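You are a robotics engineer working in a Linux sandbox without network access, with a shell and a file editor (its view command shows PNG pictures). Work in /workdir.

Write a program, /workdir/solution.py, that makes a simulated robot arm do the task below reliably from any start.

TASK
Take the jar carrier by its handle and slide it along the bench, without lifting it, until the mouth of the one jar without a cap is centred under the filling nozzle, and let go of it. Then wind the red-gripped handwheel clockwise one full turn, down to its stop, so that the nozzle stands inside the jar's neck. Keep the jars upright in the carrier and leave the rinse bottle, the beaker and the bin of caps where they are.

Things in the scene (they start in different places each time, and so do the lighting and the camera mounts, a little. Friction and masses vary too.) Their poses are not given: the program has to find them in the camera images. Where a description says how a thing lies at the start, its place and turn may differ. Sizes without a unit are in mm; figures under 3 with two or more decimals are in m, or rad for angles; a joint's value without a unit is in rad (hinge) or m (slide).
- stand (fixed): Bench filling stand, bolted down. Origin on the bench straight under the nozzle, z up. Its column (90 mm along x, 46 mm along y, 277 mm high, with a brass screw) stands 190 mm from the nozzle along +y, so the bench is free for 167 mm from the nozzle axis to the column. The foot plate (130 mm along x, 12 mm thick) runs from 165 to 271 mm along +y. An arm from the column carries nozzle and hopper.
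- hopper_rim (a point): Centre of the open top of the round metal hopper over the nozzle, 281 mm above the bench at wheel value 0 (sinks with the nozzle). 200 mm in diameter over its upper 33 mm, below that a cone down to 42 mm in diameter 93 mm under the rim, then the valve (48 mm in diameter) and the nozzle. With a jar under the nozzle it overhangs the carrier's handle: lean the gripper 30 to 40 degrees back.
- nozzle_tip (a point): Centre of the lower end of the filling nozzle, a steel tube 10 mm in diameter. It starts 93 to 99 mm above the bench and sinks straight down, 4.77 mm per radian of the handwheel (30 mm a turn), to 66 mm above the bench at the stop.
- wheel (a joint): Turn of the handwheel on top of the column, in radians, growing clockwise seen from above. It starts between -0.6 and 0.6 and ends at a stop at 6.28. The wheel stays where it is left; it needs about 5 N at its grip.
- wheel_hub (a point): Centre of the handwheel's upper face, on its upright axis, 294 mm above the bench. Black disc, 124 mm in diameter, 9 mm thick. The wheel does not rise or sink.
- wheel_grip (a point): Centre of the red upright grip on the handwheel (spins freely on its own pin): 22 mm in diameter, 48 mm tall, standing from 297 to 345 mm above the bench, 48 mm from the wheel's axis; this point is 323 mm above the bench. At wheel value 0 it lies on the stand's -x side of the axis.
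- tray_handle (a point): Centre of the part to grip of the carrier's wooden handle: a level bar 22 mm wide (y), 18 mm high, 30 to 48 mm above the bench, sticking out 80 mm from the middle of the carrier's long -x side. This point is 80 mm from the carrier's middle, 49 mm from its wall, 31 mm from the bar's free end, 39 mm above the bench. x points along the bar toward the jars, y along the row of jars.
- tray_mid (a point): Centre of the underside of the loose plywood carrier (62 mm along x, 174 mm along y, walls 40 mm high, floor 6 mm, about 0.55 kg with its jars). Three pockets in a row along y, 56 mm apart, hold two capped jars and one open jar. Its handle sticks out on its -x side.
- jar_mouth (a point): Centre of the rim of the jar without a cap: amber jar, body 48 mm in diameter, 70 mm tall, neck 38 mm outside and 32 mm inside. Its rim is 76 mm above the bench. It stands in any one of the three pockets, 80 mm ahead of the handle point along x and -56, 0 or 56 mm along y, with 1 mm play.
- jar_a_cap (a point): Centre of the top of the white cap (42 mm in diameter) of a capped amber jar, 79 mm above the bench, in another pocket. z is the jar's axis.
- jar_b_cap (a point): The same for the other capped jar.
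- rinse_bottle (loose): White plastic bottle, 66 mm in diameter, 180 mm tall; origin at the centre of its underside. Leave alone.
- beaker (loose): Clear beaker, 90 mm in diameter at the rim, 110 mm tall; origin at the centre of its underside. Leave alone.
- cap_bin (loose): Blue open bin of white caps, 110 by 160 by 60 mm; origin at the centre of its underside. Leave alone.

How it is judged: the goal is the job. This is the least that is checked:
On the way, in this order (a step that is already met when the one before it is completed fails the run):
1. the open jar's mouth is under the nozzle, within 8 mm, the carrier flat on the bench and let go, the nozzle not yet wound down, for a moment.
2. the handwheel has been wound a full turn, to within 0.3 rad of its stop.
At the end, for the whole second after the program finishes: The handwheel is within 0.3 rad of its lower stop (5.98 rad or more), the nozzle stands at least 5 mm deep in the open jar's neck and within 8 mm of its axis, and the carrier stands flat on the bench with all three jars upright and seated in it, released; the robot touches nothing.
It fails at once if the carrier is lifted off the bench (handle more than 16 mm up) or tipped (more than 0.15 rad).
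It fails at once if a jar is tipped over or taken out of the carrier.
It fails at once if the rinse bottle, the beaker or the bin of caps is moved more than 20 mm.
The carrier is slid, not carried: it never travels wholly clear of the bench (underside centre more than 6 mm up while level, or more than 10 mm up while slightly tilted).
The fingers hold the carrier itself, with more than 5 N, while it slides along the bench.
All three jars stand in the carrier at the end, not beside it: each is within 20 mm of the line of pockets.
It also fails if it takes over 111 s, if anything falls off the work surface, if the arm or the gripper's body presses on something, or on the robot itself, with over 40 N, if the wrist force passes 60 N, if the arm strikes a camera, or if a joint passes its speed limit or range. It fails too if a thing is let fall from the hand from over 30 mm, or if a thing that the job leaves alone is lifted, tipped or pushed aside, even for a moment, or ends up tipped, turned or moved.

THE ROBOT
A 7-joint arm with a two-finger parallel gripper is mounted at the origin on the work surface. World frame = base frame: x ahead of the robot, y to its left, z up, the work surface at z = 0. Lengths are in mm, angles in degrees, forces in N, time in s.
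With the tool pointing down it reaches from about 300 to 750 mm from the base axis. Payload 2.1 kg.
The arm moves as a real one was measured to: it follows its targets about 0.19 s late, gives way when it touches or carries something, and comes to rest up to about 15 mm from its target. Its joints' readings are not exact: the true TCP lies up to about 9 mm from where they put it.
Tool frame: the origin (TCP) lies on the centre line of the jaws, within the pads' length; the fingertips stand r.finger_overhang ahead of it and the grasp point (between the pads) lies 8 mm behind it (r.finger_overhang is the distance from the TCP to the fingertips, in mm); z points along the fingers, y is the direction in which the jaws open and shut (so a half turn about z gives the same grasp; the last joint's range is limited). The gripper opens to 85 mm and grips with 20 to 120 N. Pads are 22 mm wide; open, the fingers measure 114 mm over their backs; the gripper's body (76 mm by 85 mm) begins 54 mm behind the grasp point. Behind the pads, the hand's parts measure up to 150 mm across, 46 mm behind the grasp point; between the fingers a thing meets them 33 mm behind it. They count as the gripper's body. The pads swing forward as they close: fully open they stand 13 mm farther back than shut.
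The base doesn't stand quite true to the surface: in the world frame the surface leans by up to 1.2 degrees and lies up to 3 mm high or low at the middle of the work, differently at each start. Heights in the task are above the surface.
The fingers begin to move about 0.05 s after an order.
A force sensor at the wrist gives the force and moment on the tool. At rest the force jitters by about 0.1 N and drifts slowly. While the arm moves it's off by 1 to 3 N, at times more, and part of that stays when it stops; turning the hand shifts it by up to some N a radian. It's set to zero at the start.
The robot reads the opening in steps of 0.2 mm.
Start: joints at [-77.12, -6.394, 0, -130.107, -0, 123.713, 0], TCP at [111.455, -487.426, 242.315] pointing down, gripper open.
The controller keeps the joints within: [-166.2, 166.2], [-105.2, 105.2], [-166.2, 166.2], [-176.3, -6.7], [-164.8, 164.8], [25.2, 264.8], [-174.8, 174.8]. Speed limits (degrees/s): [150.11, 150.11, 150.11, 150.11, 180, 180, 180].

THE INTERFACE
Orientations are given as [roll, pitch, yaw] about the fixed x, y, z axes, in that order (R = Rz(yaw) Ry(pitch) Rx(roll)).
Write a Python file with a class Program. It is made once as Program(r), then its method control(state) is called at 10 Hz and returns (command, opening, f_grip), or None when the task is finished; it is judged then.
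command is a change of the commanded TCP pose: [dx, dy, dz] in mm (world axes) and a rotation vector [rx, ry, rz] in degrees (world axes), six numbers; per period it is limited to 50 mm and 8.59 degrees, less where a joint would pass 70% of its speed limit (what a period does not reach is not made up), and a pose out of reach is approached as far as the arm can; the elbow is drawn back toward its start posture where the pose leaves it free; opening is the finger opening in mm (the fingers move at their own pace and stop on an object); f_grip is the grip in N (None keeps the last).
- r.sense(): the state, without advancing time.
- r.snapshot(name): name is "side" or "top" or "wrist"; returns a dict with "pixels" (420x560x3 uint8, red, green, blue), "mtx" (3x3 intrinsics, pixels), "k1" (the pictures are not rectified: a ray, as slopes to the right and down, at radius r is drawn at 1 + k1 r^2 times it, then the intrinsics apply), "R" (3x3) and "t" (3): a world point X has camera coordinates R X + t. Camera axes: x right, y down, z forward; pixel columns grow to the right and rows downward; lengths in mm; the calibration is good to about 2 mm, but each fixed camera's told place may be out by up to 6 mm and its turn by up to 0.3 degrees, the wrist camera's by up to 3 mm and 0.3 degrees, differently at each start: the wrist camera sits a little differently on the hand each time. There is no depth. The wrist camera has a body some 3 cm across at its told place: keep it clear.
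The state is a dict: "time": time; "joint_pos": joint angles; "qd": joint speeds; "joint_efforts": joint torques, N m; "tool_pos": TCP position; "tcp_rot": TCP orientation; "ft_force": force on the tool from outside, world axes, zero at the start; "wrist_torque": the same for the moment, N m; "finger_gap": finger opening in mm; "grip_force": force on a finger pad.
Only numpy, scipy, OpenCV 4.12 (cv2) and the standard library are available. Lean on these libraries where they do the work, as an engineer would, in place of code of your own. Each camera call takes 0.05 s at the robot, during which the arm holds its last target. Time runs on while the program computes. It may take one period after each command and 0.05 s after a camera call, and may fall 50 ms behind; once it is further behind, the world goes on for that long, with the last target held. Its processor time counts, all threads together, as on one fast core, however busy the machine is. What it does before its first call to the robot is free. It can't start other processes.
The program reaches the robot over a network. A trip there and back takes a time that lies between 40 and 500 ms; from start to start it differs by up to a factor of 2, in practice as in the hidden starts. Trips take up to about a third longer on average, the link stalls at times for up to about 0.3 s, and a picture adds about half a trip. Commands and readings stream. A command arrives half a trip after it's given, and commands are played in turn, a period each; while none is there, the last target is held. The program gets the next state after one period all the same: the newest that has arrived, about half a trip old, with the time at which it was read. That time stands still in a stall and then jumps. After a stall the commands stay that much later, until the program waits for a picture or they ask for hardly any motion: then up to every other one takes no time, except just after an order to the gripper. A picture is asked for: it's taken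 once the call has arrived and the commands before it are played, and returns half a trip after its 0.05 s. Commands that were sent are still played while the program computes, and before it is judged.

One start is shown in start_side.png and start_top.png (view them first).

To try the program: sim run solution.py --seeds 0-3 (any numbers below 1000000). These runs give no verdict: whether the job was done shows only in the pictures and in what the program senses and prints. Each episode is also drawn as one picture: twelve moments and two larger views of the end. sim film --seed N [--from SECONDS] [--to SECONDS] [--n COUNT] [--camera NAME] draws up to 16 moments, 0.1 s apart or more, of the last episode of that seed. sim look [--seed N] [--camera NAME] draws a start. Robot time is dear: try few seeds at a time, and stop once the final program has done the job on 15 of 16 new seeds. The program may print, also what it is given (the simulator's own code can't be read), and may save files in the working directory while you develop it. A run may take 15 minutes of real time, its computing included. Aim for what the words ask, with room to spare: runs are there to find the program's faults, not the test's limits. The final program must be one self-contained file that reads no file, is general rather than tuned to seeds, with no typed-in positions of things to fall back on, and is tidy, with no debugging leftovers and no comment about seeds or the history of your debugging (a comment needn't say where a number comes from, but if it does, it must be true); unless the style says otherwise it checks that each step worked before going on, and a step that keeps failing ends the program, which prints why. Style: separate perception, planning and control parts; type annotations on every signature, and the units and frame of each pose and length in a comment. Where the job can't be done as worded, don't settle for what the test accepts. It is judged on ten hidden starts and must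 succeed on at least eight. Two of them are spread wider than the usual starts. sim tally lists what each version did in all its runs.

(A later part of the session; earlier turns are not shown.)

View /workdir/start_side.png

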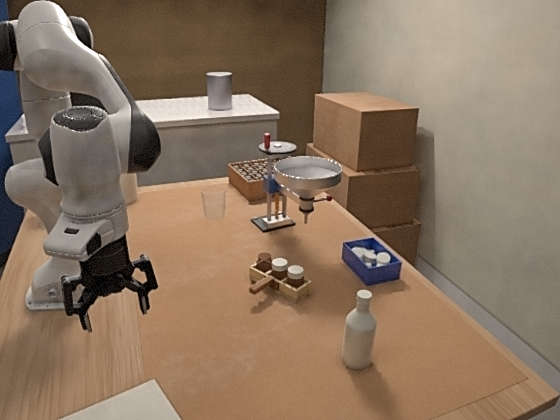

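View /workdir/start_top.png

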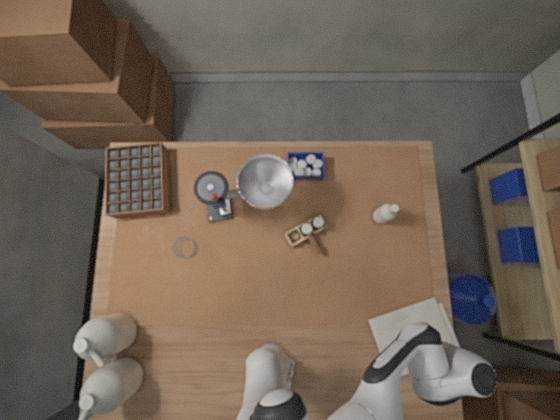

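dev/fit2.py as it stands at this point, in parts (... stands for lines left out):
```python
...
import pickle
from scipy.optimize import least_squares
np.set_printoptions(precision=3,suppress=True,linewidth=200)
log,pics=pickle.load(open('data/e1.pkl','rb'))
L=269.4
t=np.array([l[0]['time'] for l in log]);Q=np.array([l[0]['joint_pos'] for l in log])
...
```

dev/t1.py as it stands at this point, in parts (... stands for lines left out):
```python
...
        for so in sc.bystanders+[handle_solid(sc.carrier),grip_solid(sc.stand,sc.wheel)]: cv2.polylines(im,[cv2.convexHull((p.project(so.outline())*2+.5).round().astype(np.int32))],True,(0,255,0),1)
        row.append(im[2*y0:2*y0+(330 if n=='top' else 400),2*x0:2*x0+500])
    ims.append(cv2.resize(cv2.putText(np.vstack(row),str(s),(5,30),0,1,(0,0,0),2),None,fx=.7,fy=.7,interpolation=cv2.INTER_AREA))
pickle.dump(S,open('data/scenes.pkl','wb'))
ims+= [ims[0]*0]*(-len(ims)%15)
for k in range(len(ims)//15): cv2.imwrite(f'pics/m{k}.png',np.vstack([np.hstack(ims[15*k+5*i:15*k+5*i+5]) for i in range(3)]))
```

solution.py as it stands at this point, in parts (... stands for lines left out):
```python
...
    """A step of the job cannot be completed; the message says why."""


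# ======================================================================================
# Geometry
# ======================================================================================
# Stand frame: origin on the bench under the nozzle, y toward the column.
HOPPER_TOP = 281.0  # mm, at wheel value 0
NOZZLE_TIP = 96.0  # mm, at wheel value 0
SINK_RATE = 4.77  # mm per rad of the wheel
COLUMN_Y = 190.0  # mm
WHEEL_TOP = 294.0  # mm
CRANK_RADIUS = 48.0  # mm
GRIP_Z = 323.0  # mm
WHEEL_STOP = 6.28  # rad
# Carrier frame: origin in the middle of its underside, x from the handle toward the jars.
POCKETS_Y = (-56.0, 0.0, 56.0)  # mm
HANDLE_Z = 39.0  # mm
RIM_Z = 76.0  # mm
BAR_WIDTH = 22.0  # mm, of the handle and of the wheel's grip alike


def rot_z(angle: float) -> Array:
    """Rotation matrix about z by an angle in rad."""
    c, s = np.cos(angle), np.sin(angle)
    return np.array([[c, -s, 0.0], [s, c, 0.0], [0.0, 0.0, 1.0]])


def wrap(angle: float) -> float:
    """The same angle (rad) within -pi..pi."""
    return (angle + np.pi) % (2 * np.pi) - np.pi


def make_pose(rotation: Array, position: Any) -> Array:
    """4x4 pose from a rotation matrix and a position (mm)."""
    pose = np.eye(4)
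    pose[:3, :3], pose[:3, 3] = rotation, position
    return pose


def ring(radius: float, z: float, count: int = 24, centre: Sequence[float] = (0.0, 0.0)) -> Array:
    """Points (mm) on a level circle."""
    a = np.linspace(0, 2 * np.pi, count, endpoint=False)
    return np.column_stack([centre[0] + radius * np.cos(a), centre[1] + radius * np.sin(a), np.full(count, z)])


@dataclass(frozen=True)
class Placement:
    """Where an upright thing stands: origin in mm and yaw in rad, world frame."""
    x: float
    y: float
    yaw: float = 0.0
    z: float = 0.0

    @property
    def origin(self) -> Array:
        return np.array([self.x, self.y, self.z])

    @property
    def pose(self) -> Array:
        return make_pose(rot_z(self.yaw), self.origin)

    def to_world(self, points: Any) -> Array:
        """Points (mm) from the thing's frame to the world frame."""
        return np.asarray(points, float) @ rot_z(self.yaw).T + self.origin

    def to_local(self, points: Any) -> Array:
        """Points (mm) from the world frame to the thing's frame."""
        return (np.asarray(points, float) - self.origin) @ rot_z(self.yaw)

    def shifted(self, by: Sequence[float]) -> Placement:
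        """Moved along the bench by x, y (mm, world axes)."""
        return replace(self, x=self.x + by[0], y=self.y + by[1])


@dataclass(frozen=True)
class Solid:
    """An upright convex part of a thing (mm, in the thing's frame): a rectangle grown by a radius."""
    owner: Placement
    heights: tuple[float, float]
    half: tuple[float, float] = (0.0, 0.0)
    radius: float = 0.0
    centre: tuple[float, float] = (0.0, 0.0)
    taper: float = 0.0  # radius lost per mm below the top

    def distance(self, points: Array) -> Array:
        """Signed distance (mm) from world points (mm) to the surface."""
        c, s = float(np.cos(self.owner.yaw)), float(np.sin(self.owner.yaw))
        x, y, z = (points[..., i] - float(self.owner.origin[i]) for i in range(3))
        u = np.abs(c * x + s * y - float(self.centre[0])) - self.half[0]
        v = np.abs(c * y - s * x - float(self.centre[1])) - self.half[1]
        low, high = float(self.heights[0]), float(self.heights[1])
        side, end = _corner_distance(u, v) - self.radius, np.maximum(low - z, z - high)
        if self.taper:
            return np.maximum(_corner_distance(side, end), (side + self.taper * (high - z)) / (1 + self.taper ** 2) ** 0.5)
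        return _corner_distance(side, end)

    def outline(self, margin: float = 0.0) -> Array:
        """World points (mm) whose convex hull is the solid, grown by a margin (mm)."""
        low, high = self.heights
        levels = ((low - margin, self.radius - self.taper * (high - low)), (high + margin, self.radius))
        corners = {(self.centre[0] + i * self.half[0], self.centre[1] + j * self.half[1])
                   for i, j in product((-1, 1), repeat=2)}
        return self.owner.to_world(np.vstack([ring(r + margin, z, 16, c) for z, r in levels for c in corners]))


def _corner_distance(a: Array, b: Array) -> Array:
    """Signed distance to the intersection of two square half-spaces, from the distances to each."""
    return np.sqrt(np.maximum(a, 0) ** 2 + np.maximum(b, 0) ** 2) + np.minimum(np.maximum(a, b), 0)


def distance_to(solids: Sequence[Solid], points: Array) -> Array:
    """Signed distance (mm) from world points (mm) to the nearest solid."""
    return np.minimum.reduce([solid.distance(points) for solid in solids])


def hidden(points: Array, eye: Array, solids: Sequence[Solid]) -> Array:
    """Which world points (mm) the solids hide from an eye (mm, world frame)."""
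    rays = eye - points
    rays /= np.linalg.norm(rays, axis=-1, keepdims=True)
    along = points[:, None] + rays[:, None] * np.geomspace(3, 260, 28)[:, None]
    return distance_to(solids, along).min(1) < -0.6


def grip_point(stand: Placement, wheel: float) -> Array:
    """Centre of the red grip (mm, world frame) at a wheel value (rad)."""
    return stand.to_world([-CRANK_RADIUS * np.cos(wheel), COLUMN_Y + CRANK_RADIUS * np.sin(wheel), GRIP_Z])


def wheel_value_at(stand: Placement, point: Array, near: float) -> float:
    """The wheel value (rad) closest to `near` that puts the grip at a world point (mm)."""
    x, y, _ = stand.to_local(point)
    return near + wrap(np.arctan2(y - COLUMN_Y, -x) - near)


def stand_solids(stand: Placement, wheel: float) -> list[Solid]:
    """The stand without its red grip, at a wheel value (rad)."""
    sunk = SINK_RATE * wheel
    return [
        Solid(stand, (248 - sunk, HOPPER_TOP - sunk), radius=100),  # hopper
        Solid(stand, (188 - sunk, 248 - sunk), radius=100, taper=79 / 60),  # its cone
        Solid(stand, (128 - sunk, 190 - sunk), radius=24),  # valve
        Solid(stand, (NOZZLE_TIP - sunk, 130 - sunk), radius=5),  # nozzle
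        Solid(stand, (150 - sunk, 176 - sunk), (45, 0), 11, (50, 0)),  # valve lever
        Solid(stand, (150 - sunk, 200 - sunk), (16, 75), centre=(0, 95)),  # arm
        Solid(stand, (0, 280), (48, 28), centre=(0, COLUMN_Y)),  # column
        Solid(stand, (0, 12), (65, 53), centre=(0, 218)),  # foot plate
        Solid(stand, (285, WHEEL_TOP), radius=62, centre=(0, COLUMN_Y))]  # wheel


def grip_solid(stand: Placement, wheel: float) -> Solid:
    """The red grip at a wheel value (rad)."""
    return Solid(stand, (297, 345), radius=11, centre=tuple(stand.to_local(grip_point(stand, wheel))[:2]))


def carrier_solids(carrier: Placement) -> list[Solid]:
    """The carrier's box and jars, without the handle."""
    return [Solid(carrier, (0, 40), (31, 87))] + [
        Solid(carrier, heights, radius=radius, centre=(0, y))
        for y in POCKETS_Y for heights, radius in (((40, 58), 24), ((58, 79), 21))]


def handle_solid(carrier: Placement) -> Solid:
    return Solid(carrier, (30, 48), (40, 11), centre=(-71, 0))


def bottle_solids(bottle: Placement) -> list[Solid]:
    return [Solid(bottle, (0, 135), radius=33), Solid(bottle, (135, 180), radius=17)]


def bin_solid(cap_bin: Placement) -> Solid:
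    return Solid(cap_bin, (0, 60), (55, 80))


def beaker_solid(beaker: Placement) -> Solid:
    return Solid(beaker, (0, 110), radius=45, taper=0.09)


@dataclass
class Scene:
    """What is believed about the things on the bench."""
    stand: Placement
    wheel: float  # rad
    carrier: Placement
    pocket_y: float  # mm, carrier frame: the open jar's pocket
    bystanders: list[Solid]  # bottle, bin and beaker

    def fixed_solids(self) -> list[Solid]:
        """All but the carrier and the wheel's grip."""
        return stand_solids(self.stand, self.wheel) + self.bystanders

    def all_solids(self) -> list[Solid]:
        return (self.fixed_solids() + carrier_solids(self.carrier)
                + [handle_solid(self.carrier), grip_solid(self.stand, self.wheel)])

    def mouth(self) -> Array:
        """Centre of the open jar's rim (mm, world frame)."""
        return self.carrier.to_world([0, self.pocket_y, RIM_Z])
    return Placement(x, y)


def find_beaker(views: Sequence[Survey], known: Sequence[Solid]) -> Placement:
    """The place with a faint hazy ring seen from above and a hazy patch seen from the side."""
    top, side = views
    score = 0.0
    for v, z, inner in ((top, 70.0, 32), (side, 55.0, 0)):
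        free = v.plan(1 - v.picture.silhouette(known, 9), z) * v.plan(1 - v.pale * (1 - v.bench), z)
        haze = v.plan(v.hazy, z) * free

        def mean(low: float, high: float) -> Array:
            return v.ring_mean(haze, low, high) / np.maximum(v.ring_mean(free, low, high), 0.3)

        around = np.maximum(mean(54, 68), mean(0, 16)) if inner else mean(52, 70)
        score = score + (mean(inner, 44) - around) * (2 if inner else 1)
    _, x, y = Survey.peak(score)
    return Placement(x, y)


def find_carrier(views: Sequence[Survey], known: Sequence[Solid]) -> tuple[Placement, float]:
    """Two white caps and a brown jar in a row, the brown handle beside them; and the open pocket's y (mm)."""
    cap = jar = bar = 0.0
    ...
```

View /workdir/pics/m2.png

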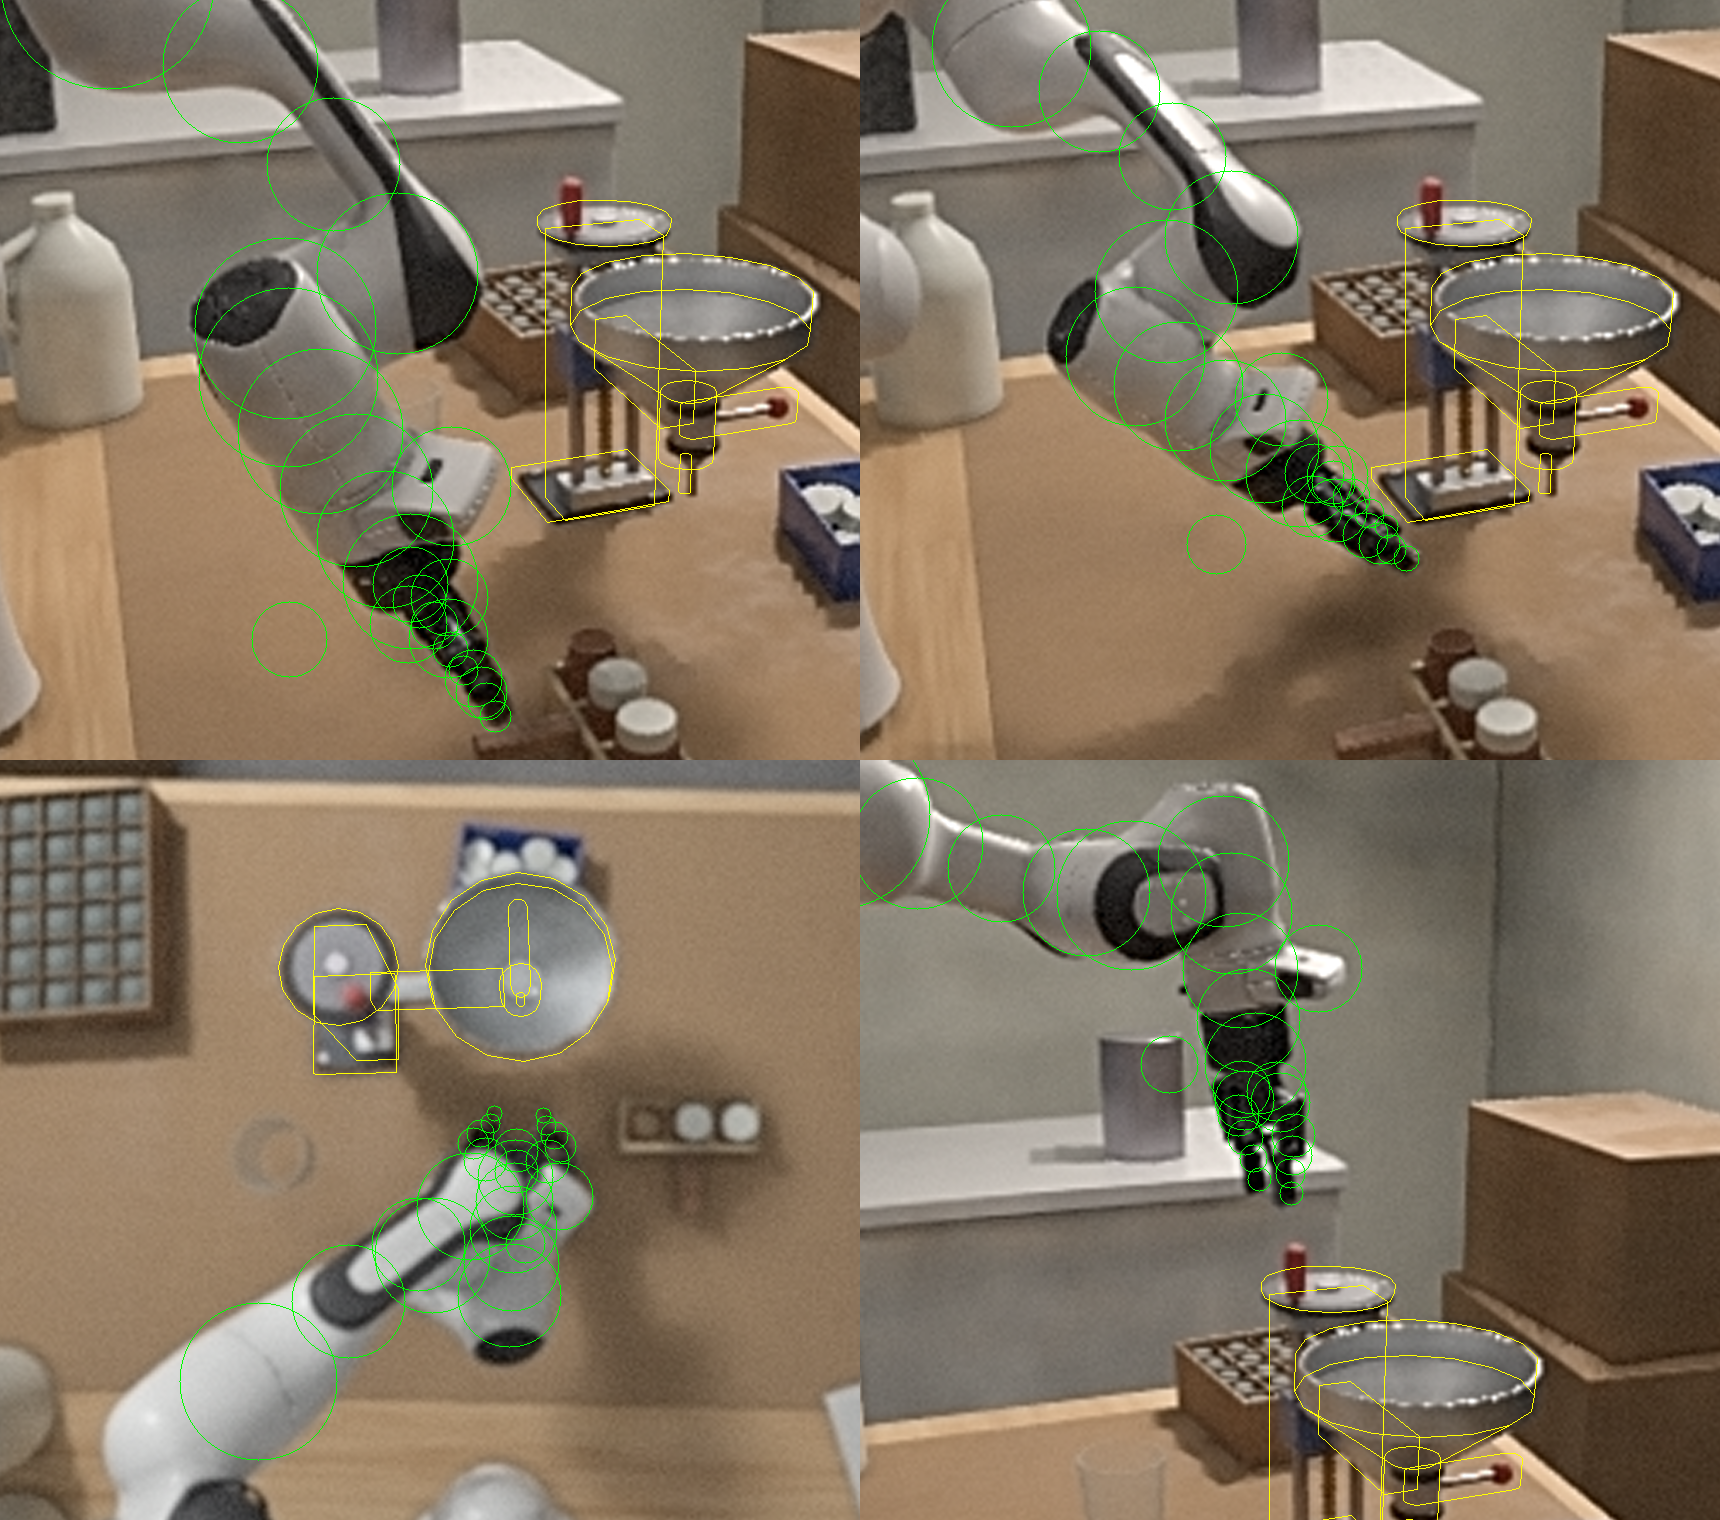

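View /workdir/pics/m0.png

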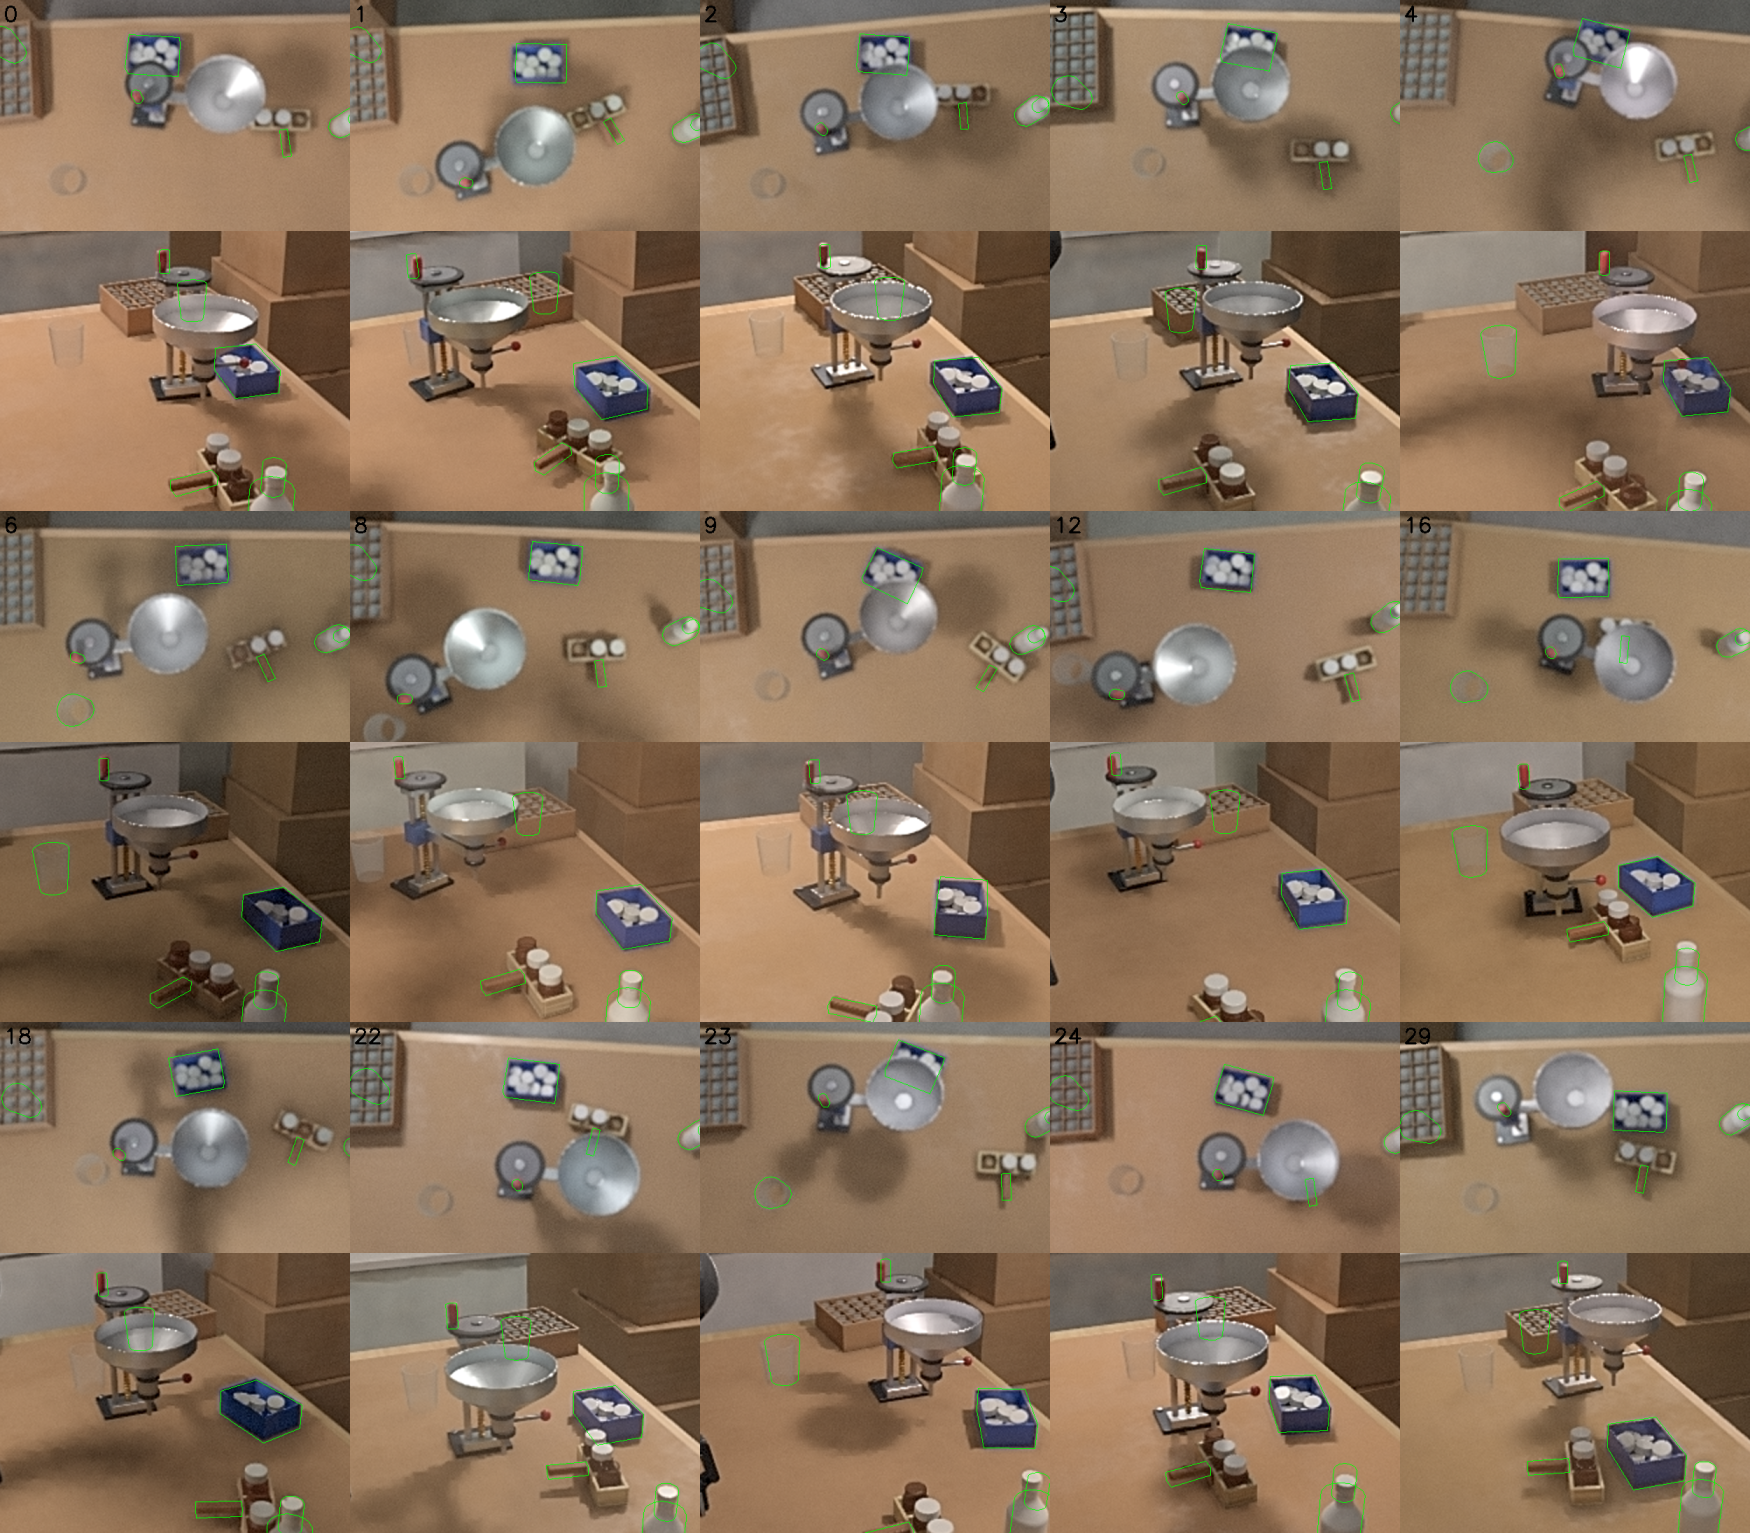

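```bash
cd /workdir; cat > dev/build.py <<'EE'
s=open('solution.py').read()
a=s.index('def find_beaker'); b=s.index('def find_carrier')
s=s[:a]+'''def find_beaker(views: Sequence[Survey], known: Sequence[Solid]) -> Placement:
    """A faint hazy ring from above and a hazy patch from the side, with even bench around them."""
    score = 0.0
    for v, z, inner, weight in zip(views, (70.0, 55.0), (30, 0), (2.0, 1.0)):
        free = v.plan(1 - v.picture.silhouette(known, 9), z)
        haze = v.plan(v.hazy, z)
        inside, around, around_squared = (
            v.ring_mean(free * cue, low, high) / np.maximum(v.ring_mean(free, low, high), 0.3)
            for cue, low, high in ((haze, inner, 44), (haze, 56, 76), (haze ** 2, 56, 76)))
        unevenness = np.sqrt(np.maximum(around_squared - around ** 2, 0))
        score = score + weight * (inside - around - (unevenness if inner else 0))
    _, x, y = Survey.peak(score)
    return Placement(x, y)


'''+s[b:]
s=s.replace('#FINE#','''# ======================================================================================
# Perception: exact places, by fitting the things' edges to a wrist picture
# ======================================================================================
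# Edges are arrays (n, 6): a point (mm) and a unit tangent, in the thing's frame.
def line_edges(start: Sequence[float], end: Sequence[float], count: int) -> Array:
    along = np.subtract(end, start)
    points = np.asarray(start) + ((np.arange(count) + 0.5) / count)[:, None] * along
    return np.hstack([points, np.tile(along / np.linalg.norm(along), (count, 1))])


def circle_edges(centre: Sequence[float], radius: float, z: float, count: int) -> Array:
    return np.hstack([ring(radius, z, count, centre), ring(1, 0, count) @ rot_z(np.pi / 2).T])


def flank_edges(centre: Sequence[float], radius: float, low: float, high: float, count: int, eye: Array) -> Array:
    """The two sides of an upright cylinder as seen from an eye (mm, the thing's frame)."""
    sight = eye[:2] - centre
    across = radius * np.array([-sight[1], sight[0]]) / np.linalg.norm(sight)
    return np.vstack([line_edges([*side, low], [*side, high], count) for side in (centre + across, centre - across)])


def carrier_edges(pocket_y: float, eye: Array) -> Array:
    """Caps, open jar, walls and handle as seen from an eye (mm, carrier frame)."""
    edges = []
    for y in POCKETS_Y:
        centre = (0.0, y)
        if y == pocket_y:
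            edges += [circle_edges(centre, 19, RIM_Z, 24), flank_edges(centre, 19, 67, RIM_Z, 3, eye)]
        else:
            edges += [circle_edges(centre, 21, 79, 32), circle_edges(centre, 21, 65, 24),
                      flank_edges(centre, 21, 65, 79, 4, eye)]
    corners = [(-31, -87), (-31, 87), (31, 87), (31, -87)]
    for first, second in zip(corners, corners[1:] + corners[:1]):
        count = 24 if first[0] == second[0] else 10
        edges += [line_edges([*first, 40], [*second, 40], count), line_edges([*first, 0], [*second, 0], count // 2),
                  line_edges([*first, 0], [*first, 40], 6)]
    for side in (-1, 1):
        y, z = (side * 10.6, 32) if side * eye[1] > 11 else (side * 10.6, 46)
        edges.append(line_edges([-109, y, z], [-33, y, z], 18))
    edges += [line_edges([-111, -8, z], [-111, 8, z], 5) for z in (30, 48)]
    return np.vstack(edges)


def nozzle_edges(tip: float, eye: Array) -> Array:
    """Nozzle and valve with the tip at a height (mm), as seen from an eye (mm, stand frame)."""
    axis = (0.0, 0.0)
    return np.vstack([flank_edges(axis, 5, tip + 1, tip + 22, 12, eye), circle_edges(axis, 5, tip, 20),
                      circle_edges(axis, 24, tip + 36, 30), flank_edges(axis, 23, tip + 38, tip + 70, 8, eye)])


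def wheel_edges() -> Array:
    """The wheel's rim and its lighter inner disc, about the wheel's axis."""
    return np.vstack([circle_edges((0, 0), 62, WHEEL_TOP - 2, 80), circle_edges((0, 0), 47, WHEEL_TOP, 60)])


class EdgeFitter:
    """Fits edge models to the colour edges of one wrist picture, taken with the fingers wide open."""
    FAINT = 0.018  # slope of log colour per pixel that counts as half an edge

    def __init__(self, picture: Picture, tool: Array) -> None:
        self.picture = picture
        r, g, b = np.moveaxis(np.log(cv2.GaussianBlur(picture.rgb, (0, 0), 0.6) + 12), -1, 0)
        colour = np.dstack([(r + g + b) / 3, 2.5 * (r - g), 1.5 * (g - b)])
        dx, dy = (cv2.Sobel(colour, cv2.CV_32F, i, 1 - i, scale=1 / 8) for i in (1, 0))
        self.tensor = np.dstack([(dx * dx).sum(2), 2 * (dx * dy).sum(2), (dy * dy).sum(2)])
        xx, xy, yy = np.moveaxis(self.tensor, -1, 0)
        self.direction = cv2.GaussianBlur(np.dstack([xx - yy, xy]) / (xx + yy + self.FAINT ** 2)[..., None], (0, 0), 1.3)
        self.open_view = np.zeros(r.shape, np.uint8)
        self.open_view[4:-4, 4:-4] = 1
        for side in (-1, 1):
            finger = np.array(list(product((-14, 14), (side * 38, side * 64), (2, -50))), float)
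            pixels = picture.project(finger @ tool[:3, :3].T + tool[:3, 3])
            cv2.fillConvexPoly(self.open_view, cv2.convexHull(pixels.astype(np.int32)), 0)

    def visible(self, edges: Array, place: Placement, solids: Sequence[Solid]) -> Array:
        """The edges that neither the solids nor the fingers hide."""
        points = place.to_world(edges[:, :3])
        clear = sample(self.open_view, self.picture.project(points)[None])[0] > 0
        return edges[clear & ~hidden(points, self.picture.eye, solids)]

    def _drawn(self, edges: Array, place: Placement) -> tuple[Array, Array]:
        """Pixels and unit normals of the edges in the picture."""
        pixels = self.picture.project(place.to_world(edges[:, :3]))
        along = self.picture.project(place.to_world(edges[:, :3] + edges[:, 3:])) - pixels
        return pixels, along[:, ::-1] * [1, -1] / np.linalg.norm(along, axis=1, keepdims=True)

    def search(self, edges: Array, guess: Placement, reach: float, turns: Sequence[float] = (0.0,)) -> Placement:
        """The best place on a grid within `reach` (mm) of the guess, over added turns (rad)."""
        shifts = np.array(list(product(np.arange(-reach, reach + 1, 2.0), repeat=2)))
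        found = []
        for turn in turns:
            place = replace(guess, yaw=guess.yaw + turn)
            nx, ny = self._drawn(edges, place)[1].T
            points = place.to_world(edges[:, :3]) + np.pad(shifts, ((0, 0), (0, 1)))[:, None]
            seen = sample(self.direction, self.picture.project(points))
            score = seen[..., 0] @ (nx * nx - ny * ny) + seen[..., 1] @ (2 * nx * ny)
            found.append((score.max(), place.shifted(shifts[np.argmax(score)])))
        return max(found, key=lambda item: item[0])[1]

    def refine(self, edges: Array, guess: Placement, spread: Sequence[float]) -> tuple[Placement, float]:
        """Least-squares fit near a guess, and the share of the edges that the picture bears out.

        `spread` is how far x, y (mm), yaw (rad) and z (mm) may be expected to lie from the guess.
        """
        start, scale = np.array([guess.x, guess.y, guess.yaw, guess.z]), np.asarray(spread, float)
        change = np.zeros(4)
        for reach in (5.0, 4.0, 3.0, 2.0, 2.0):  # pixels
            pixels, normals = self._drawn(edges, Placement(*(start + change * scale)))
            steps = np.arange(-1.5 * reach, 1.5 * reach + 0.1, 0.25)
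            nx, ny = normals.T
            tensor = sample(self.tensor, pixels[:, None] + normals[:, None] * steps[:, None])
            slope = np.sqrt(np.maximum(np.einsum("nsk,kn->ns", tensor, [nx * nx, nx * ny, ny * ny]), 0))
            peaks = slope * (slope >= ndimage.maximum_filter1d(slope, 5, axis=1)) * np.exp(-(steps / reach) ** 2)
            peaks[:, [0, -1]] = 0
            targets = pixels + normals * steps[peaks.argmax(1), None]
            weights = np.minimum(peaks.max(1) / (2 * self.FAINT), 1)

            def misfit(trial: Array) -> Array:
                drawn = self.picture.project(Placement(*(start + trial * scale)).to_world(edges[:, :3]))
                return np.r_[((drawn - targets) * normals).sum(1) * weights, trial]

            change = optimize.least_squares(misfit, change, loss="soft_l1", f_scale=0.7, max_nfev=12).x
        borne_out = (weights > 0.3) & (np.abs(misfit(change)[:-4]) < 1.5 * weights)
        return Placement(*(start + change * scale)), float(borne_out.mean())


def measure_carrier(fitter: EdgeFitter, scene: Scene, reach: float) -> Placement:
    """The carrier's exact place, within `reach` (mm) of where the scene has it."""
    def edges_at(place: Placement) -> Array:
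        solids = scene.fixed_solids() + carrier_solids(place) + [handle_solid(place)]
        edges = fitter.visible(carrier_edges(scene.pocket_y, place.to_local(fitter.picture.eye)), place, solids)
        if len(edges) < 80:
            raise StepFailed("too little of the carrier is in the wrist camera's view")
        return edges

    place = fitter.search(edges_at(scene.carrier), scene.carrier, reach, np.radians(np.arange(-0.4, 0.41, 0.08) * reach))
    for _ in range(2):
        place, support = fitter.refine(edges_at(place), place, (10, 10, 0.1, 8))
    if support < 0.5:
        raise StepFailed(f"the wrist picture shows only {support:.0%} of the carrier's edges")
    return place


def measure_nozzle(fitter: EdgeFitter, scene: Scene, reach: float) -> Placement:
    """The stand's origin from its nozzle, within `reach` (mm) of where the scene has it, level with the carrier."""
    place = replace(scene.stand, z=scene.carrier.z)
    solids = stand_solids(place, scene.wheel)[:4]
    edges = nozzle_edges(NOZZLE_TIP - SINK_RATE * scene.wheel, place.to_local(fitter.picture.eye))
    edges = fitter.visible(edges, place, solids)
    if len(edges) < 20:
        raise StepFailed("too little of the nozzle is in the wrist camera's view")
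    place, support = fitter.refine(edges, fitter.search(edges, place, reach), (10, 10, 1e-3, 0.05))
    if support < 0.5:
        raise StepFailed(f"the wrist picture shows only {support:.0%} of the nozzle's edges")
    return place


def measure_wheel(fitter: EdgeFitter, scene: Scene) -> tuple[Placement, float]:
    """The stand's place that fits the wheel as the wrist camera sees it, and the wheel's value (rad)."""
    axis = Placement(*scene.stand.to_world([0, COLUMN_Y, 0])[:2], scene.stand.yaw, scene.stand.z)
    edges = fitter.visible(wheel_edges(), axis, [grip_solid(scene.stand, scene.wheel)])
    if len(edges) < 50:
        raise StepFailed("too little of the wheel is in the wrist camera's view")
    axis = fitter.search(edges, axis, 30)
    for _ in range(2):
        axis, support = fitter.refine(edges, axis, (10, 10, 1e-3, 10))
    if support < 0.45:
        raise StepFailed(f"the wrist picture shows only {support:.0%} of the wheel's edges")
    stand = Placement(*axis.to_world([0, -COLUMN_Y, 0])[:2], axis.yaw, axis.z)
    return stand, find_wheel_value(fitter.picture, stand, scene.wheel)''')

s=s.replace('#PLANS#','''# ======================================================================================
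# Planning: looks, carrier moves and the crank
# ======================================================================================
@dataclass(frozen=True)
class Posture:
    """Where the arm is told to be."""
    pose: Array  # TCP, world frame
    joints: Array  # rad


@dataclass(frozen=True)
class HandleGrasp:
    """A way to hold the carrier's handle."""
    lean: float  # rad, back from upright
    roll: float = 0.0  # rad, about the bar
    along: float = -88.0  # mm, the TCP's x in the carrier frame

    def tool_pose(self, carrier: Placement) -> Array:
        """The TCP's pose when it holds the carrier at a place."""
        return make_pose(tool_rotation(carrier.yaw, self.lean, self.roll), carrier.to_world([self.along, 0, HANDLE_Z - 2]))

    def carrier_in(self, tool: Array, z: float) -> Placement:
        """The place of the held carrier for a TCP pose, on a bench at height z (mm)."""
        yaw = np.arctan2(tool[0, 1], -tool[1, 1])
        return Placement(*(tool[:3, 3] - rot_z(yaw) @ [self.along, 0, 0])[:2], yaw, z)


@dataclass(frozen=True)
class Transfer:
    """One move of the carrier: reach for the handle, then slide."""
    grasp: HandleGrasp
    reach: Array  # path
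    slide: Array  # path
    goal: Placement
    to_nozzle: bool  # False if it only brings the carrier out to where it can be held better


LEANT_GRASPS = [HandleGrasp(np.radians(lean)) for lean in (30, 35, 40, 46)]
STEEP_GRASPS = [HandleGrasp(np.radians(lean)) for lean in (-8, 5, 18, 54)]
ROLLED_GRASPS = [HandleGrasp(np.radians(lean), np.radians(roll), along)
                 for lean, roll, along in product((-20, -8, 5, 20, 35), (30, 40, 48), (-70, -92))]


def plan_look(scene: Scene, start: Posture, camera: Array, target: Array, must_see: Array,
              views: Sequence[tuple[float, float, float, float]]) -> Array:
    """A path that aims the wrist camera (its pose in the tool frame) at a target, with points in clear sight.

    Each view is the tool's yaw and lean (rad), the camera's distance (mm) and an added cost (s).
    """
    paths, extras = [], []
    for yaw, lean, distance, extra in views:
        rotation = tool_rotation(yaw, lean)
        pose = make_pose(rotation, target - rotation @ (camera[:3, 3] + distance * camera[:3, 2]))
        spheres = hand_spheres(WIDE_OPEN)
        roomy = (distance_to(scene.all_solids(), place_spheres(spheres, pose)) - spheres[:, 3]).min() > 20
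        if roomy and not hidden(must_see, (pose @ camera)[:3, 3], scene.fixed_solids()).any():
            options = ways(start.pose, pose)
            paths += options
            extras += [extra] * len(options)
    if not paths:
        raise StepFailed("no clear line of sight for the wrist camera")
    costs, _ = rate_paths(paths, start.joints, scene.all_solids(), WIDE_OPEN)
    return paths[cheapest(costs + extras, "to aim the wrist camera")]


def plan_carrier_look(scene: Scene, start: Posture, camera: Array) -> Array:
    """A path to a view of the whole carrier."""
    must_see = scene.carrier.to_world([[0, -56, 79], [0, 0, 79], [0, 56, 79], [-45, 0, 48], [-105, 0, 48]])
    views = [(scene.carrier.yaw + np.radians(turn), np.radians(lean), distance, abs(turn) / 12 + distance / 60)
             for turn, lean, distance in product((-30, 0, 25, 50, 80), (5, 20, 35), (300, 370))]
    return plan_look(scene, start, camera, scene.carrier.to_world([-25, 0, 45]), must_see, views)


def plan_nozzle_look(scene: Scene, start: Posture, camera: Array) -> Array:
    """A path to a view of the nozzle and the carrier under it."""
    must_see = scene.stand.to_world([0, 0, NOZZLE_TIP + 16]) + rot_z(scene.carrier.yaw) @ [[-8], [0], [0]] @ [1.0]
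    views = [(scene.carrier.yaw + np.radians(turn), np.radians(lean), distance, abs(turn) / 12 + distance / 40)
             for turn, lean, distance in product((-20, 0, 20, 35), (30, 37, 44), (310, 345, 380))]
    return plan_look(scene, start, camera, scene.carrier.to_world([0, 0.7 * scene.pocket_y, 80]), must_see[None], views)


def plan_wheel_look(scene: Scene, start: Posture, camera: Array) -> Array:
    """A path to a view of the wheel from above."""
    hub = scene.stand.to_world([0, COLUMN_Y, WHEEL_TOP + 10])
    heading = np.arctan2(hub[1], hub[0])
    views = [(heading + np.radians(turn), np.radians(lean), 300, abs(turn) / 30 + lean / 15)
             for turn, lean in product((-40, -20, 0, 20, 40), (0, 12, 25))]
    return plan_look(scene, start, camera, hub, hub[None], views)


def under_nozzle(scene: Scene, yaw: float) -> Placement:
    """The carrier's place, at a yaw (rad), with the open jar under the nozzle."""
    x, y, _ = scene.stand.origin - rot_z(yaw) @ [0, scene.pocket_y, 0]
    return Placement(x, y, yaw, scene.carrier.z)


def carrier_routes(scene: Scene, goals: Sequence[Placement], detours: bool) -> list[tuple[float, list[Placement]]]:
    """The best ways for the carrier to each goal, with their costs (s): straight, or by one place between."""
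    start, grasp, solids = scene.carrier, LEANT_GRASPS[0], scene.fixed_solids()
    chosen = []
    for goal in goals:
        routes = [[start, goal]]
        if detours:
            routes += [[start, end.shifted(by), goal] for end, by in product(
                (start, goal), ((-45, 0), (-110, 0), (-50, -70), (0, -100), (-45, 45)))]
            routes += [[start, Placement(min(start.x, goal.x) - by, start.y, goal.yaw, start.z), goal] for by in (0, 40)]
        rated = []
        for route in routes:
            tools = glide([grasp.tool_pose(place) for place in route], 2 * SLIDE_SPEED, 2 * SLIDE_TURN)
            poses = np.concatenate([[start.pose], tools @ np.linalg.inv(grasp.tool_pose(start)) @ start.pose])
            clearance = (distance_to(solids, place_spheres(CARRIER_SPHERES, poses)) - CARRIER_SPHERES[:, 3]).min(1)
            cost = float(crowding(clearance[None, 1:], min(LEAST_CLEARANCE, clearance[0] - 2))[0])
            if np.isfinite(cost):
                rated.append((cost + 2 * len(poses) * PERIOD, cost, route))
        chosen += [(cost, route) for _, cost, route in sorted(rated, key=lambda item: item[0])[:4]]
    return chosen


def plan_transfer(scene: Scene, start: Posture, grasps: Sequence[HandleGrasp], goals: Sequence[Placement],
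                  to_nozzle: bool, detours: bool = True) -> tuple[float, Optional[Transfer]]:
    """The cheapest transfer with one of the grasps to one of the goals, and its cost (s); or none."""
    fixed = scene.fixed_solids() + [grip_solid(scene.stand, scene.wheel)]
    reaches = []
    for grasp in grasps:
        pose = grasp.tool_pose(scene.carrier)
        spheres = hand_spheres(HALF_OPEN)
        if (distance_to(fixed, place_spheres(spheres, pose)) - spheres[:, 3]).min() > LEAST_CLEARANCE:
            before = backed_off(pose, STAND_OFF)
            last = glide([before, pose], NEAR_SPEED)
            reaches += [(grasp, np.concatenate([way, last])) for way in ways(start.pose, before)]
    routes = carrier_routes(scene, goals, detours) if reaches else []
    if not routes:
        return np.inf, None
    costs, joints = rate_paths([path for _, path in reaches], start.joints, fixed, HALF_OPEN, carrier_solids(scene.carrier))
    costs += [8 * abs(grasp.roll) + (abs(grasp.along) < 80) for grasp, _ in reaches]
    best_reach: dict[HandleGrasp, int] = {}
    for i in np.argsort(costs)[:np.isfinite(costs).sum()]:
        best_reach.setdefault(reaches[i][0], i)
    options = list(product(list(best_reach.values())[:4], routes))
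    if not options:
        return np.inf, None
    slides = [glide([reaches[i][0].tool_pose(place) for place in route], SLIDE_SPEED, SLIDE_TURN) for i, (_, route) in options]
    with_retreat = [np.concatenate([slide, glide([slide[-1], backed_off(slide[-1], 1.7 * STAND_OFF)])]) for slide in slides]
    totals, _ = rate_paths(with_retreat, joints[[i for i, _ in options]], fixed, HALF_OPEN)
    totals += [costs[i] + route_cost for i, (route_cost, _) in options]
    best = int(np.argmin(totals))
    i, (_, route) = options[best]
    transfer = Transfer(*reaches[i], slides[best], route[-1], to_nozzle)
    return totals[best], transfer if np.isfinite(totals[best]) else None


def plan_main_transfer(scene: Scene, start: Posture) -> Transfer:
    """Straight to the nozzle if there is room for that; else out into the open, to be taken hold of anew."""
    heading = np.arctan2(scene.stand.y, scene.stand.x)
    goals = [under_nozzle(scene, heading + turn) for turn in np.radians(np.arange(-25, 56, 10))]
    cost, transfer = plan_transfer(scene, start, LEANT_GRASPS, goals, True)
    if cost < 32:
        return transfer
    open_places = [Placement(scene.stand.x + dx, scene.stand.y + dy, np.radians(yaw), scene.carrier.z)
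                   for dx, dy, yaw in product((-30, 40, 110), (-130, -190), (0, 25))]
    other_cost, other = plan_transfer(scene, start, LEANT_GRASPS + STEEP_GRASPS + ROLLED_GRASPS, open_places, False)
    if transfer is None and other is None:
        raise StepFailed("no safe way to take the carrier by its handle and slide it")
    return transfer if cost < other_cost + 20 else other


def plan_correction(scene: Scene, start: Posture, grasp: HandleGrasp) -> Transfer:
    """A short slide that centres the jar, with the same grasp as before if that is safe."""
    _, transfer = plan_transfer(scene, start, [grasp], [under_nozzle(scene, scene.carrier.yaw)], True, detours=False)
    return transfer or plan_main_transfer(scene, start)


def crank_path(stand: Placement, rotation: Array, values: Array) -> Array:
    """The TCP's poses on the wheel's grip for a series of wheel values (rad), at a fixed tool rotation."""
    return np.array([make_pose(rotation, grip_point(stand, value) + [0, 0, 2]) for value in values])


def plan_crank_reach(scene: Scene, start: Posture) -> Array:
    """A path down onto the wheel's grip, with a tool rotation that lets the arm make the whole turn."""
    hub = scene.stand.to_world([0, COLUMN_Y, 0])
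    reaches, wholes = [], []
    for turn, lean in product((-40, -20, 0, 20, 40), (0, 12, 24)):
        rotation = tool_rotation(np.arctan2(hub[1], hub[0]) + np.radians(turn), np.radians(lean))
        circle = crank_path(scene.stand, rotation, np.linspace(scene.wheel, WHEEL_STOP + 0.5, 50))
        above = raised(circle[0], STAND_OFF)
        reaches.append(np.concatenate([glide([start.pose, above]), glide([above, circle[0]], NEAR_SPEED)]))
        wholes.append(np.concatenate([reaches[-1], circle, glide([circle[-1], raised(circle[-1], STAND_OFF)])]))
    costs, _ = rate_paths(wholes, start.joints, scene.bystanders, HALF_OPEN, stand_solids(scene.stand, scene.wheel))
    return reaches[cheapest(costs, "to turn the wheel")]


#CONTROL#''')
s=s.replace("""scene.stand.to_world([0, 0, NOZZLE_TIP + 16]) + rot_z(scene.carrier.yaw) @ [[-8], [0], [0]] @ [1.0]""","""scene.stand.to_world([0, 0, NOZZLE_TIP + 12]) + rot_z(scene.carrier.yaw) @ [-8, 0, 0]""")
open('solution.py','w').write(s)
EE
python3 dev/build.py; python3 dev/t1.py | awk '{print $1,$NF}' | tr '\n' ' '
cat > dev/t2.py <<'E'
import sys,pickle,time; sys.path.insert(0,'.')
from solution import *
import solution
np.set_printoptions(precision=0,suppress=True,linewidth=200)
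log,pics=pickle.load(open('data/e1.pkl','rb'));n,c,st=pics[0];p=Picture(c)
T=make_pose(Rotation.from_euler('xyz',st['tcp_rot'],degrees=True).as_matrix(),st['tool_pos'])
CAM=np.linalg.inv(T)@make_pose(p.rotation.T,p.eye)
def run(post,path):
    q=post.joints[None]
    for P in list(path)+[path[-1]]*8: q=follow_once(q,P[None])
    return Posture(path[-1],q[0])
def episode(sc,out):
    post=Posture(joint_frames(START_JOINTS[None])[0,7],START_JOINTS); T=0
    def go(path):
        nonlocal post,T; post=run(post,path);T+=len(path)*.1
    t0=time.process_time()
    for k in range(3):
        go(plan_carrier_look(sc,post,CAM))
        tr=plan_main_transfer(sc,post);go(tr.reach);qa=np.degrees(post.joints[4:6]);go(tr.slide);sc.carrier=tr.goal
        out.append(f'lean{np.degrees(tr.grasp.lean):.0f} roll{np.degrees(tr.grasp.roll):.0f} yaw{np.degrees(tr.goal.yaw):.0f} {len(tr.slide)/10}s q56{qa}{np.degrees(post.joints[4:6])} q4 {np.degrees(post.joints[3]):.0f}')
        go(glide([post.pose,backed_off(post.pose,STAND_OFF)],NEAR_SPEED))
        if tr.to_nozzle: break
    go(plan_nozzle_look(sc,post,CAM)); e=(post.pose@CAM)[:3,3]-sc.mouth(); out.append(f'V2 d{np.linalg.norm(e):.0f} el{np.degrees(np.arcsin(e[2]/np.linalg.norm(e))):.0f}')
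    sc.stand=sc.stand.shifted([5,5]);g=tr.grasp
    tr=plan_correction(sc,post,tr.grasp);go(tr.reach);go(tr.slide);sc.carrier=tr.goal
    if tr.grasp!=g or len(tr.slide)>8: out.append('REPLANNED')
    go(glide([post.pose,backed_off(post.pose,STAND_OFF)],NEAR_SPEED));go(plan_nozzle_look(sc,post,CAM))
    t1=T;go(plan_wheel_look(sc,post,CAM));go(plan_crank_reach(sc,post));out.append(f'wheel {T-t1:.1f}s {np.degrees(post.joints)} T={T:.0f} cpu={time.process_time()-t0:.1f}')
if __name__=='__main__':
  for s,sc in pickle.load(open('data/scenes.pkl','rb')).items():
    out=[]
    try: episode(sc,out)
    except StepFailed as e: out.append('FAIL '+str(e))
    print(s,' | '.join(out))
E
OMP_NUM_THREADS=1 python3 dev/t2.py
```

```text
0 '(428,344,0)'] 1 '(420,376,0)'] 2 '(444,364,0)'] 3 '(432,280,0)'] 4 '(452,272,0)'] 6 '(360,312,0)'] 8 '(292,408,0)'] 9 '(456,352,0)'] 12 '(516,496,0)'] 16 '(396,340,0)'] 18 '(472,300,0)'] 22 '(396,296,0)'] 23 '(408,328,0)'] 24 '(896,-508,0)'] 29 '(432,336,0)'] 30 '(404,408,0)'] 31 '(444,324,0)'] 33 '(472,336,0)'] 35 '(424,324,0)'] 41 '(468,268,0)'] 42 '(488,364,0)'] 46 '(364,304,0)'] 47 '(392,316,0)'] 48 '(404,308,0)'] 50 '(376,332,0)'] 54 '(428,364,0)'] 61 '(444,360,0)'] 65 '(380,308,0)'] 67 '(360,316,0)'] 0 lean40 roll0 yaw45 2.7s q56[105. 156.][ 76. 145.] q4 -134 | V2 d312 el28 | wheel 4.4s [  7.  11.   3. -96.  -1. 107. -17.] T=17 cpu=0.5
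1 lean40 roll0 yaw56 2.4s q56[ 78. 152.][ 68. 143.] q4 -137 | V2 d312 el28 | wheel 4.5s [  15.  -20.    8. -131.    3.  111.  -23.] T=18 cpu=0.6
2 lean46 roll0 yaw51 3.3s q56[135. 156.][ 83. 137.] q4 -137 | V2 d312 el28 | wheel 4.4s [  11.    2.    5. -108.   -0.  110.  -18.] T=18 cpu=0.5
3 lean40 roll0 yaw13 3.4s q56[108. 148.][126. 159.] q4 -134 | V2 d312 el28 | wheel 3.5s [   7.   -9.    7. -129.    3.  144.   -3.] T=17 cpu=0.5
4 lean40 roll0 yaw45 3.2s q56[ 83. 151.][ 68. 148.] q4 -126 | V2 d312 el28 | wheel 4.1s [ -0.  14.   6. -95.   7. 118. -43.] T=17 cpu=0.6
6 lean40 roll0 yaw48 3.0s q56[ 84. 149.][ 78. 149.] q4 -133 | V2 d312 el28 | wheel 4.2s [  19.   -1.    8. -112.    0.  110.  -36.] T=18 cpu=0.5
8 lean40 roll0 yaw57 3.5s q56[116. 152.][ 82. 145.] q4 -139 | V2 d312 el28 | wheel 3.6s [  30.  -29.    4. -147.   16.  140.  -30.] T=18 cpu=0.6
9 lean35 roll0 yaw32 4.9s q56[ 10. 214.][-24. 181.] q4 -138 | V2 d312 el28 | wheel 4.4s [ -30.   -6.   46. -115.    4.  111.   18.] T=19 cpu=0.6
12 lean46 roll0 yaw68 5.7s q56[ 97. 140.][ 84. 136.] q4 -155 | V2 d312 el28 | wheel 4.3s [  26.   -9.    8. -120.    1.  111.  -39.] T=21 cpu=0.6
16 FAIL no safe way to take the carrier by its handle and slide it
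18 lean40 roll0 yaw39 4.4s q56[134. 163.][ 91. 144.] q4 -147 | V2 d312 el28 | wheel 4.2s [  11.   -7.    8. -118.    1.  111.  -36.] T=18 cpu=0.7
22 lean-20 roll40 yaw0 3.9s q56[20. 98.][ 9. 98.] q4 -103 | lean46 roll0 yaw38 2.4s q56[116. 143.][ 85. 135.] q4 -153 | V2 d312 el28 | wheel 4.2s [  -2.  -21.    8. -132.    3.  111.  -42.] T=28 cpu=0.8
23 lean40 roll0 yaw1 4.6s q56[ 98. 153.][139. 162.] q4 -129 | V2 d312 el28 | FAIL no safe way to aim the wrist camera
24 lean46 roll0 yaw10 0.4s q56[123. 144.][119. 144.] q4 -149 | V2 d312 el28 | wheel 4.3s [  -2.  -17.    9. -128.    3.  112.   19.] T=16 cpu=0.5
29 lean35 roll0 yaw39 4.9s q56[-13. 219.][-28. 188.] q4 -138 | V2 d312 el28 | wheel 3.7s [ -27.    6.   45. -113.    7.  139.  -27.] T=18 cpu=0.5
30 lean5 roll0 yaw0 2.9s q56[ -1. 158.][  5. 168.] q4 -160 | lean5 roll0 yaw0 0.2s q56[  7. 168.][  7. 168.] q4 -159 | lean5 roll0 yaw0 0.2s q56[  7. 168.][  7. 168.] q4 -159 | V2 d309 el42 | wheel 4.1s [  23.  -12.    8. -124.    2.  112.    2.] T=27 cpu=2.1
31 lean40 roll0 yaw1 5.3s q56[ 73. 141.][136. 163.] q4 -126 | V2 d312 el28 | FAIL no safe way to aim the wrist camera
33 lean40 roll0 yaw57 6.1s q56[121. 154.][ 70. 146.] q4 -124 | V2 d312 el28 | wheel 4.1s [ 12.  12.   6. -97.   7. 118. -43.] T=20 cpu=0.5
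35 lean46 roll0 yaw41 2.3s q56[ 86. 134.][ 83. 138.] q4 -141 | V2 d312 el28 | wheel 4.4s [  -2.   -4.    6. -114.    0.  111.  -22.] T=18 cpu=0.5
41 lean-8 roll0 yaw25 2.8s q56[ -9. 145.][ -6. 132.] q4 -104 | lean-8 roll0 yaw25 0.2s q56[ -5. 132.][ -5. 132.] q4 -104 | lean-8 roll0 yaw25 0.2s q56[ -5. 132.][ -5. 132.] q4 -104 | V2 d313 el42 | REPLANNED | wheel 3.9s [  15.    8.    6. -103.    4.  123.  -21.] T=24 cpu=2.0
42 lean35 roll0 yaw48 5.4s q56[ -0. 213.][-108.  220.] q4 -136 | V2 d312 el28 | wheel 3.7s [ -89.  -51.   68. -117. -122.  247.  150.] T=19 cpu=0.4
46 lean18 roll0 yaw25 3.2s q56[ 51. 182.][ 26. 157.] q4 -127 | lean40 roll0 yaw20 1.6s q56[ 69. 148.][ 89. 156.] q4 -129 | V2 d312 el28 | wheel 4.4s [   1.    2.    6. -108.   -0.  110.  -37.] T=22 cpu=1.0
47 lean46 roll0 yaw53 2.0s q56[ 93. 149.][ 77. 142.] q4 -129 | V2 d312 el28 | wheel 4.2s [  9.  11.   6. -99.   7. 119. -42.] T=17 cpu=0.5
48 lean54 roll0 yaw25 1.5s q56[ 84. 140.][ 95. 138.] q4 -132 | lean40 roll0 yaw47 1.5s q56[ 85. 150.][ 69. 141.] q4 -138 | V2 d312 el28 | wheel 4.2s [   8.  -22.    9. -133.    4.  111.  -40.] T=23 cpu=1.0
50 lean40 roll0 yaw12 5.4s q56[114. 160.][143. 160.] q4 -136 | V2 d312 el28 | FAIL no safe way to aim the wrist camera
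54 lean46 roll0 yaw-4 4.4s q56[ 99. 142.][147. 157.] q4 -126 | V2 d312 el28 | FAIL no safe way to aim the wrist camera
61 lean5 roll30 yaw0 1.1s q56[ 46. 139.][ 37. 135.] q4 -134 | lean46 roll0 yaw43 2.6s q56[147. 149.][ 94. 138.] q4 -151 | V2 d312 el28 | wheel 4.2s [  13.  -19.    7. -131.    3.  111.  -42.] T=22 cpu=1.0
65 lean46 roll0 yaw55 4.2s q56[145. 154.][ 85. 135.] q4 -150 | V2 d312 el28 | wheel 4.3s [  17.   -1.    8. -112.    0.  110.  -36.] T=19 cpu=0.5
67 lean35 roll30 yaw0 0.6s q56[ 70. 139.][ 73. 141.] q4 -129 | lean54 roll0 yaw25 1.6s q56[134. 141.][ 87. 129.] q4 -135 | lean40 roll0 yaw41 1.2s q56[ 78. 145.][ 69. 142.] q4 -137 | V2 d312 el28 | wheel 4.3s [   1.  -16.    9. -128.    3.  112.  -40.] T=27 cpu=1.3
```

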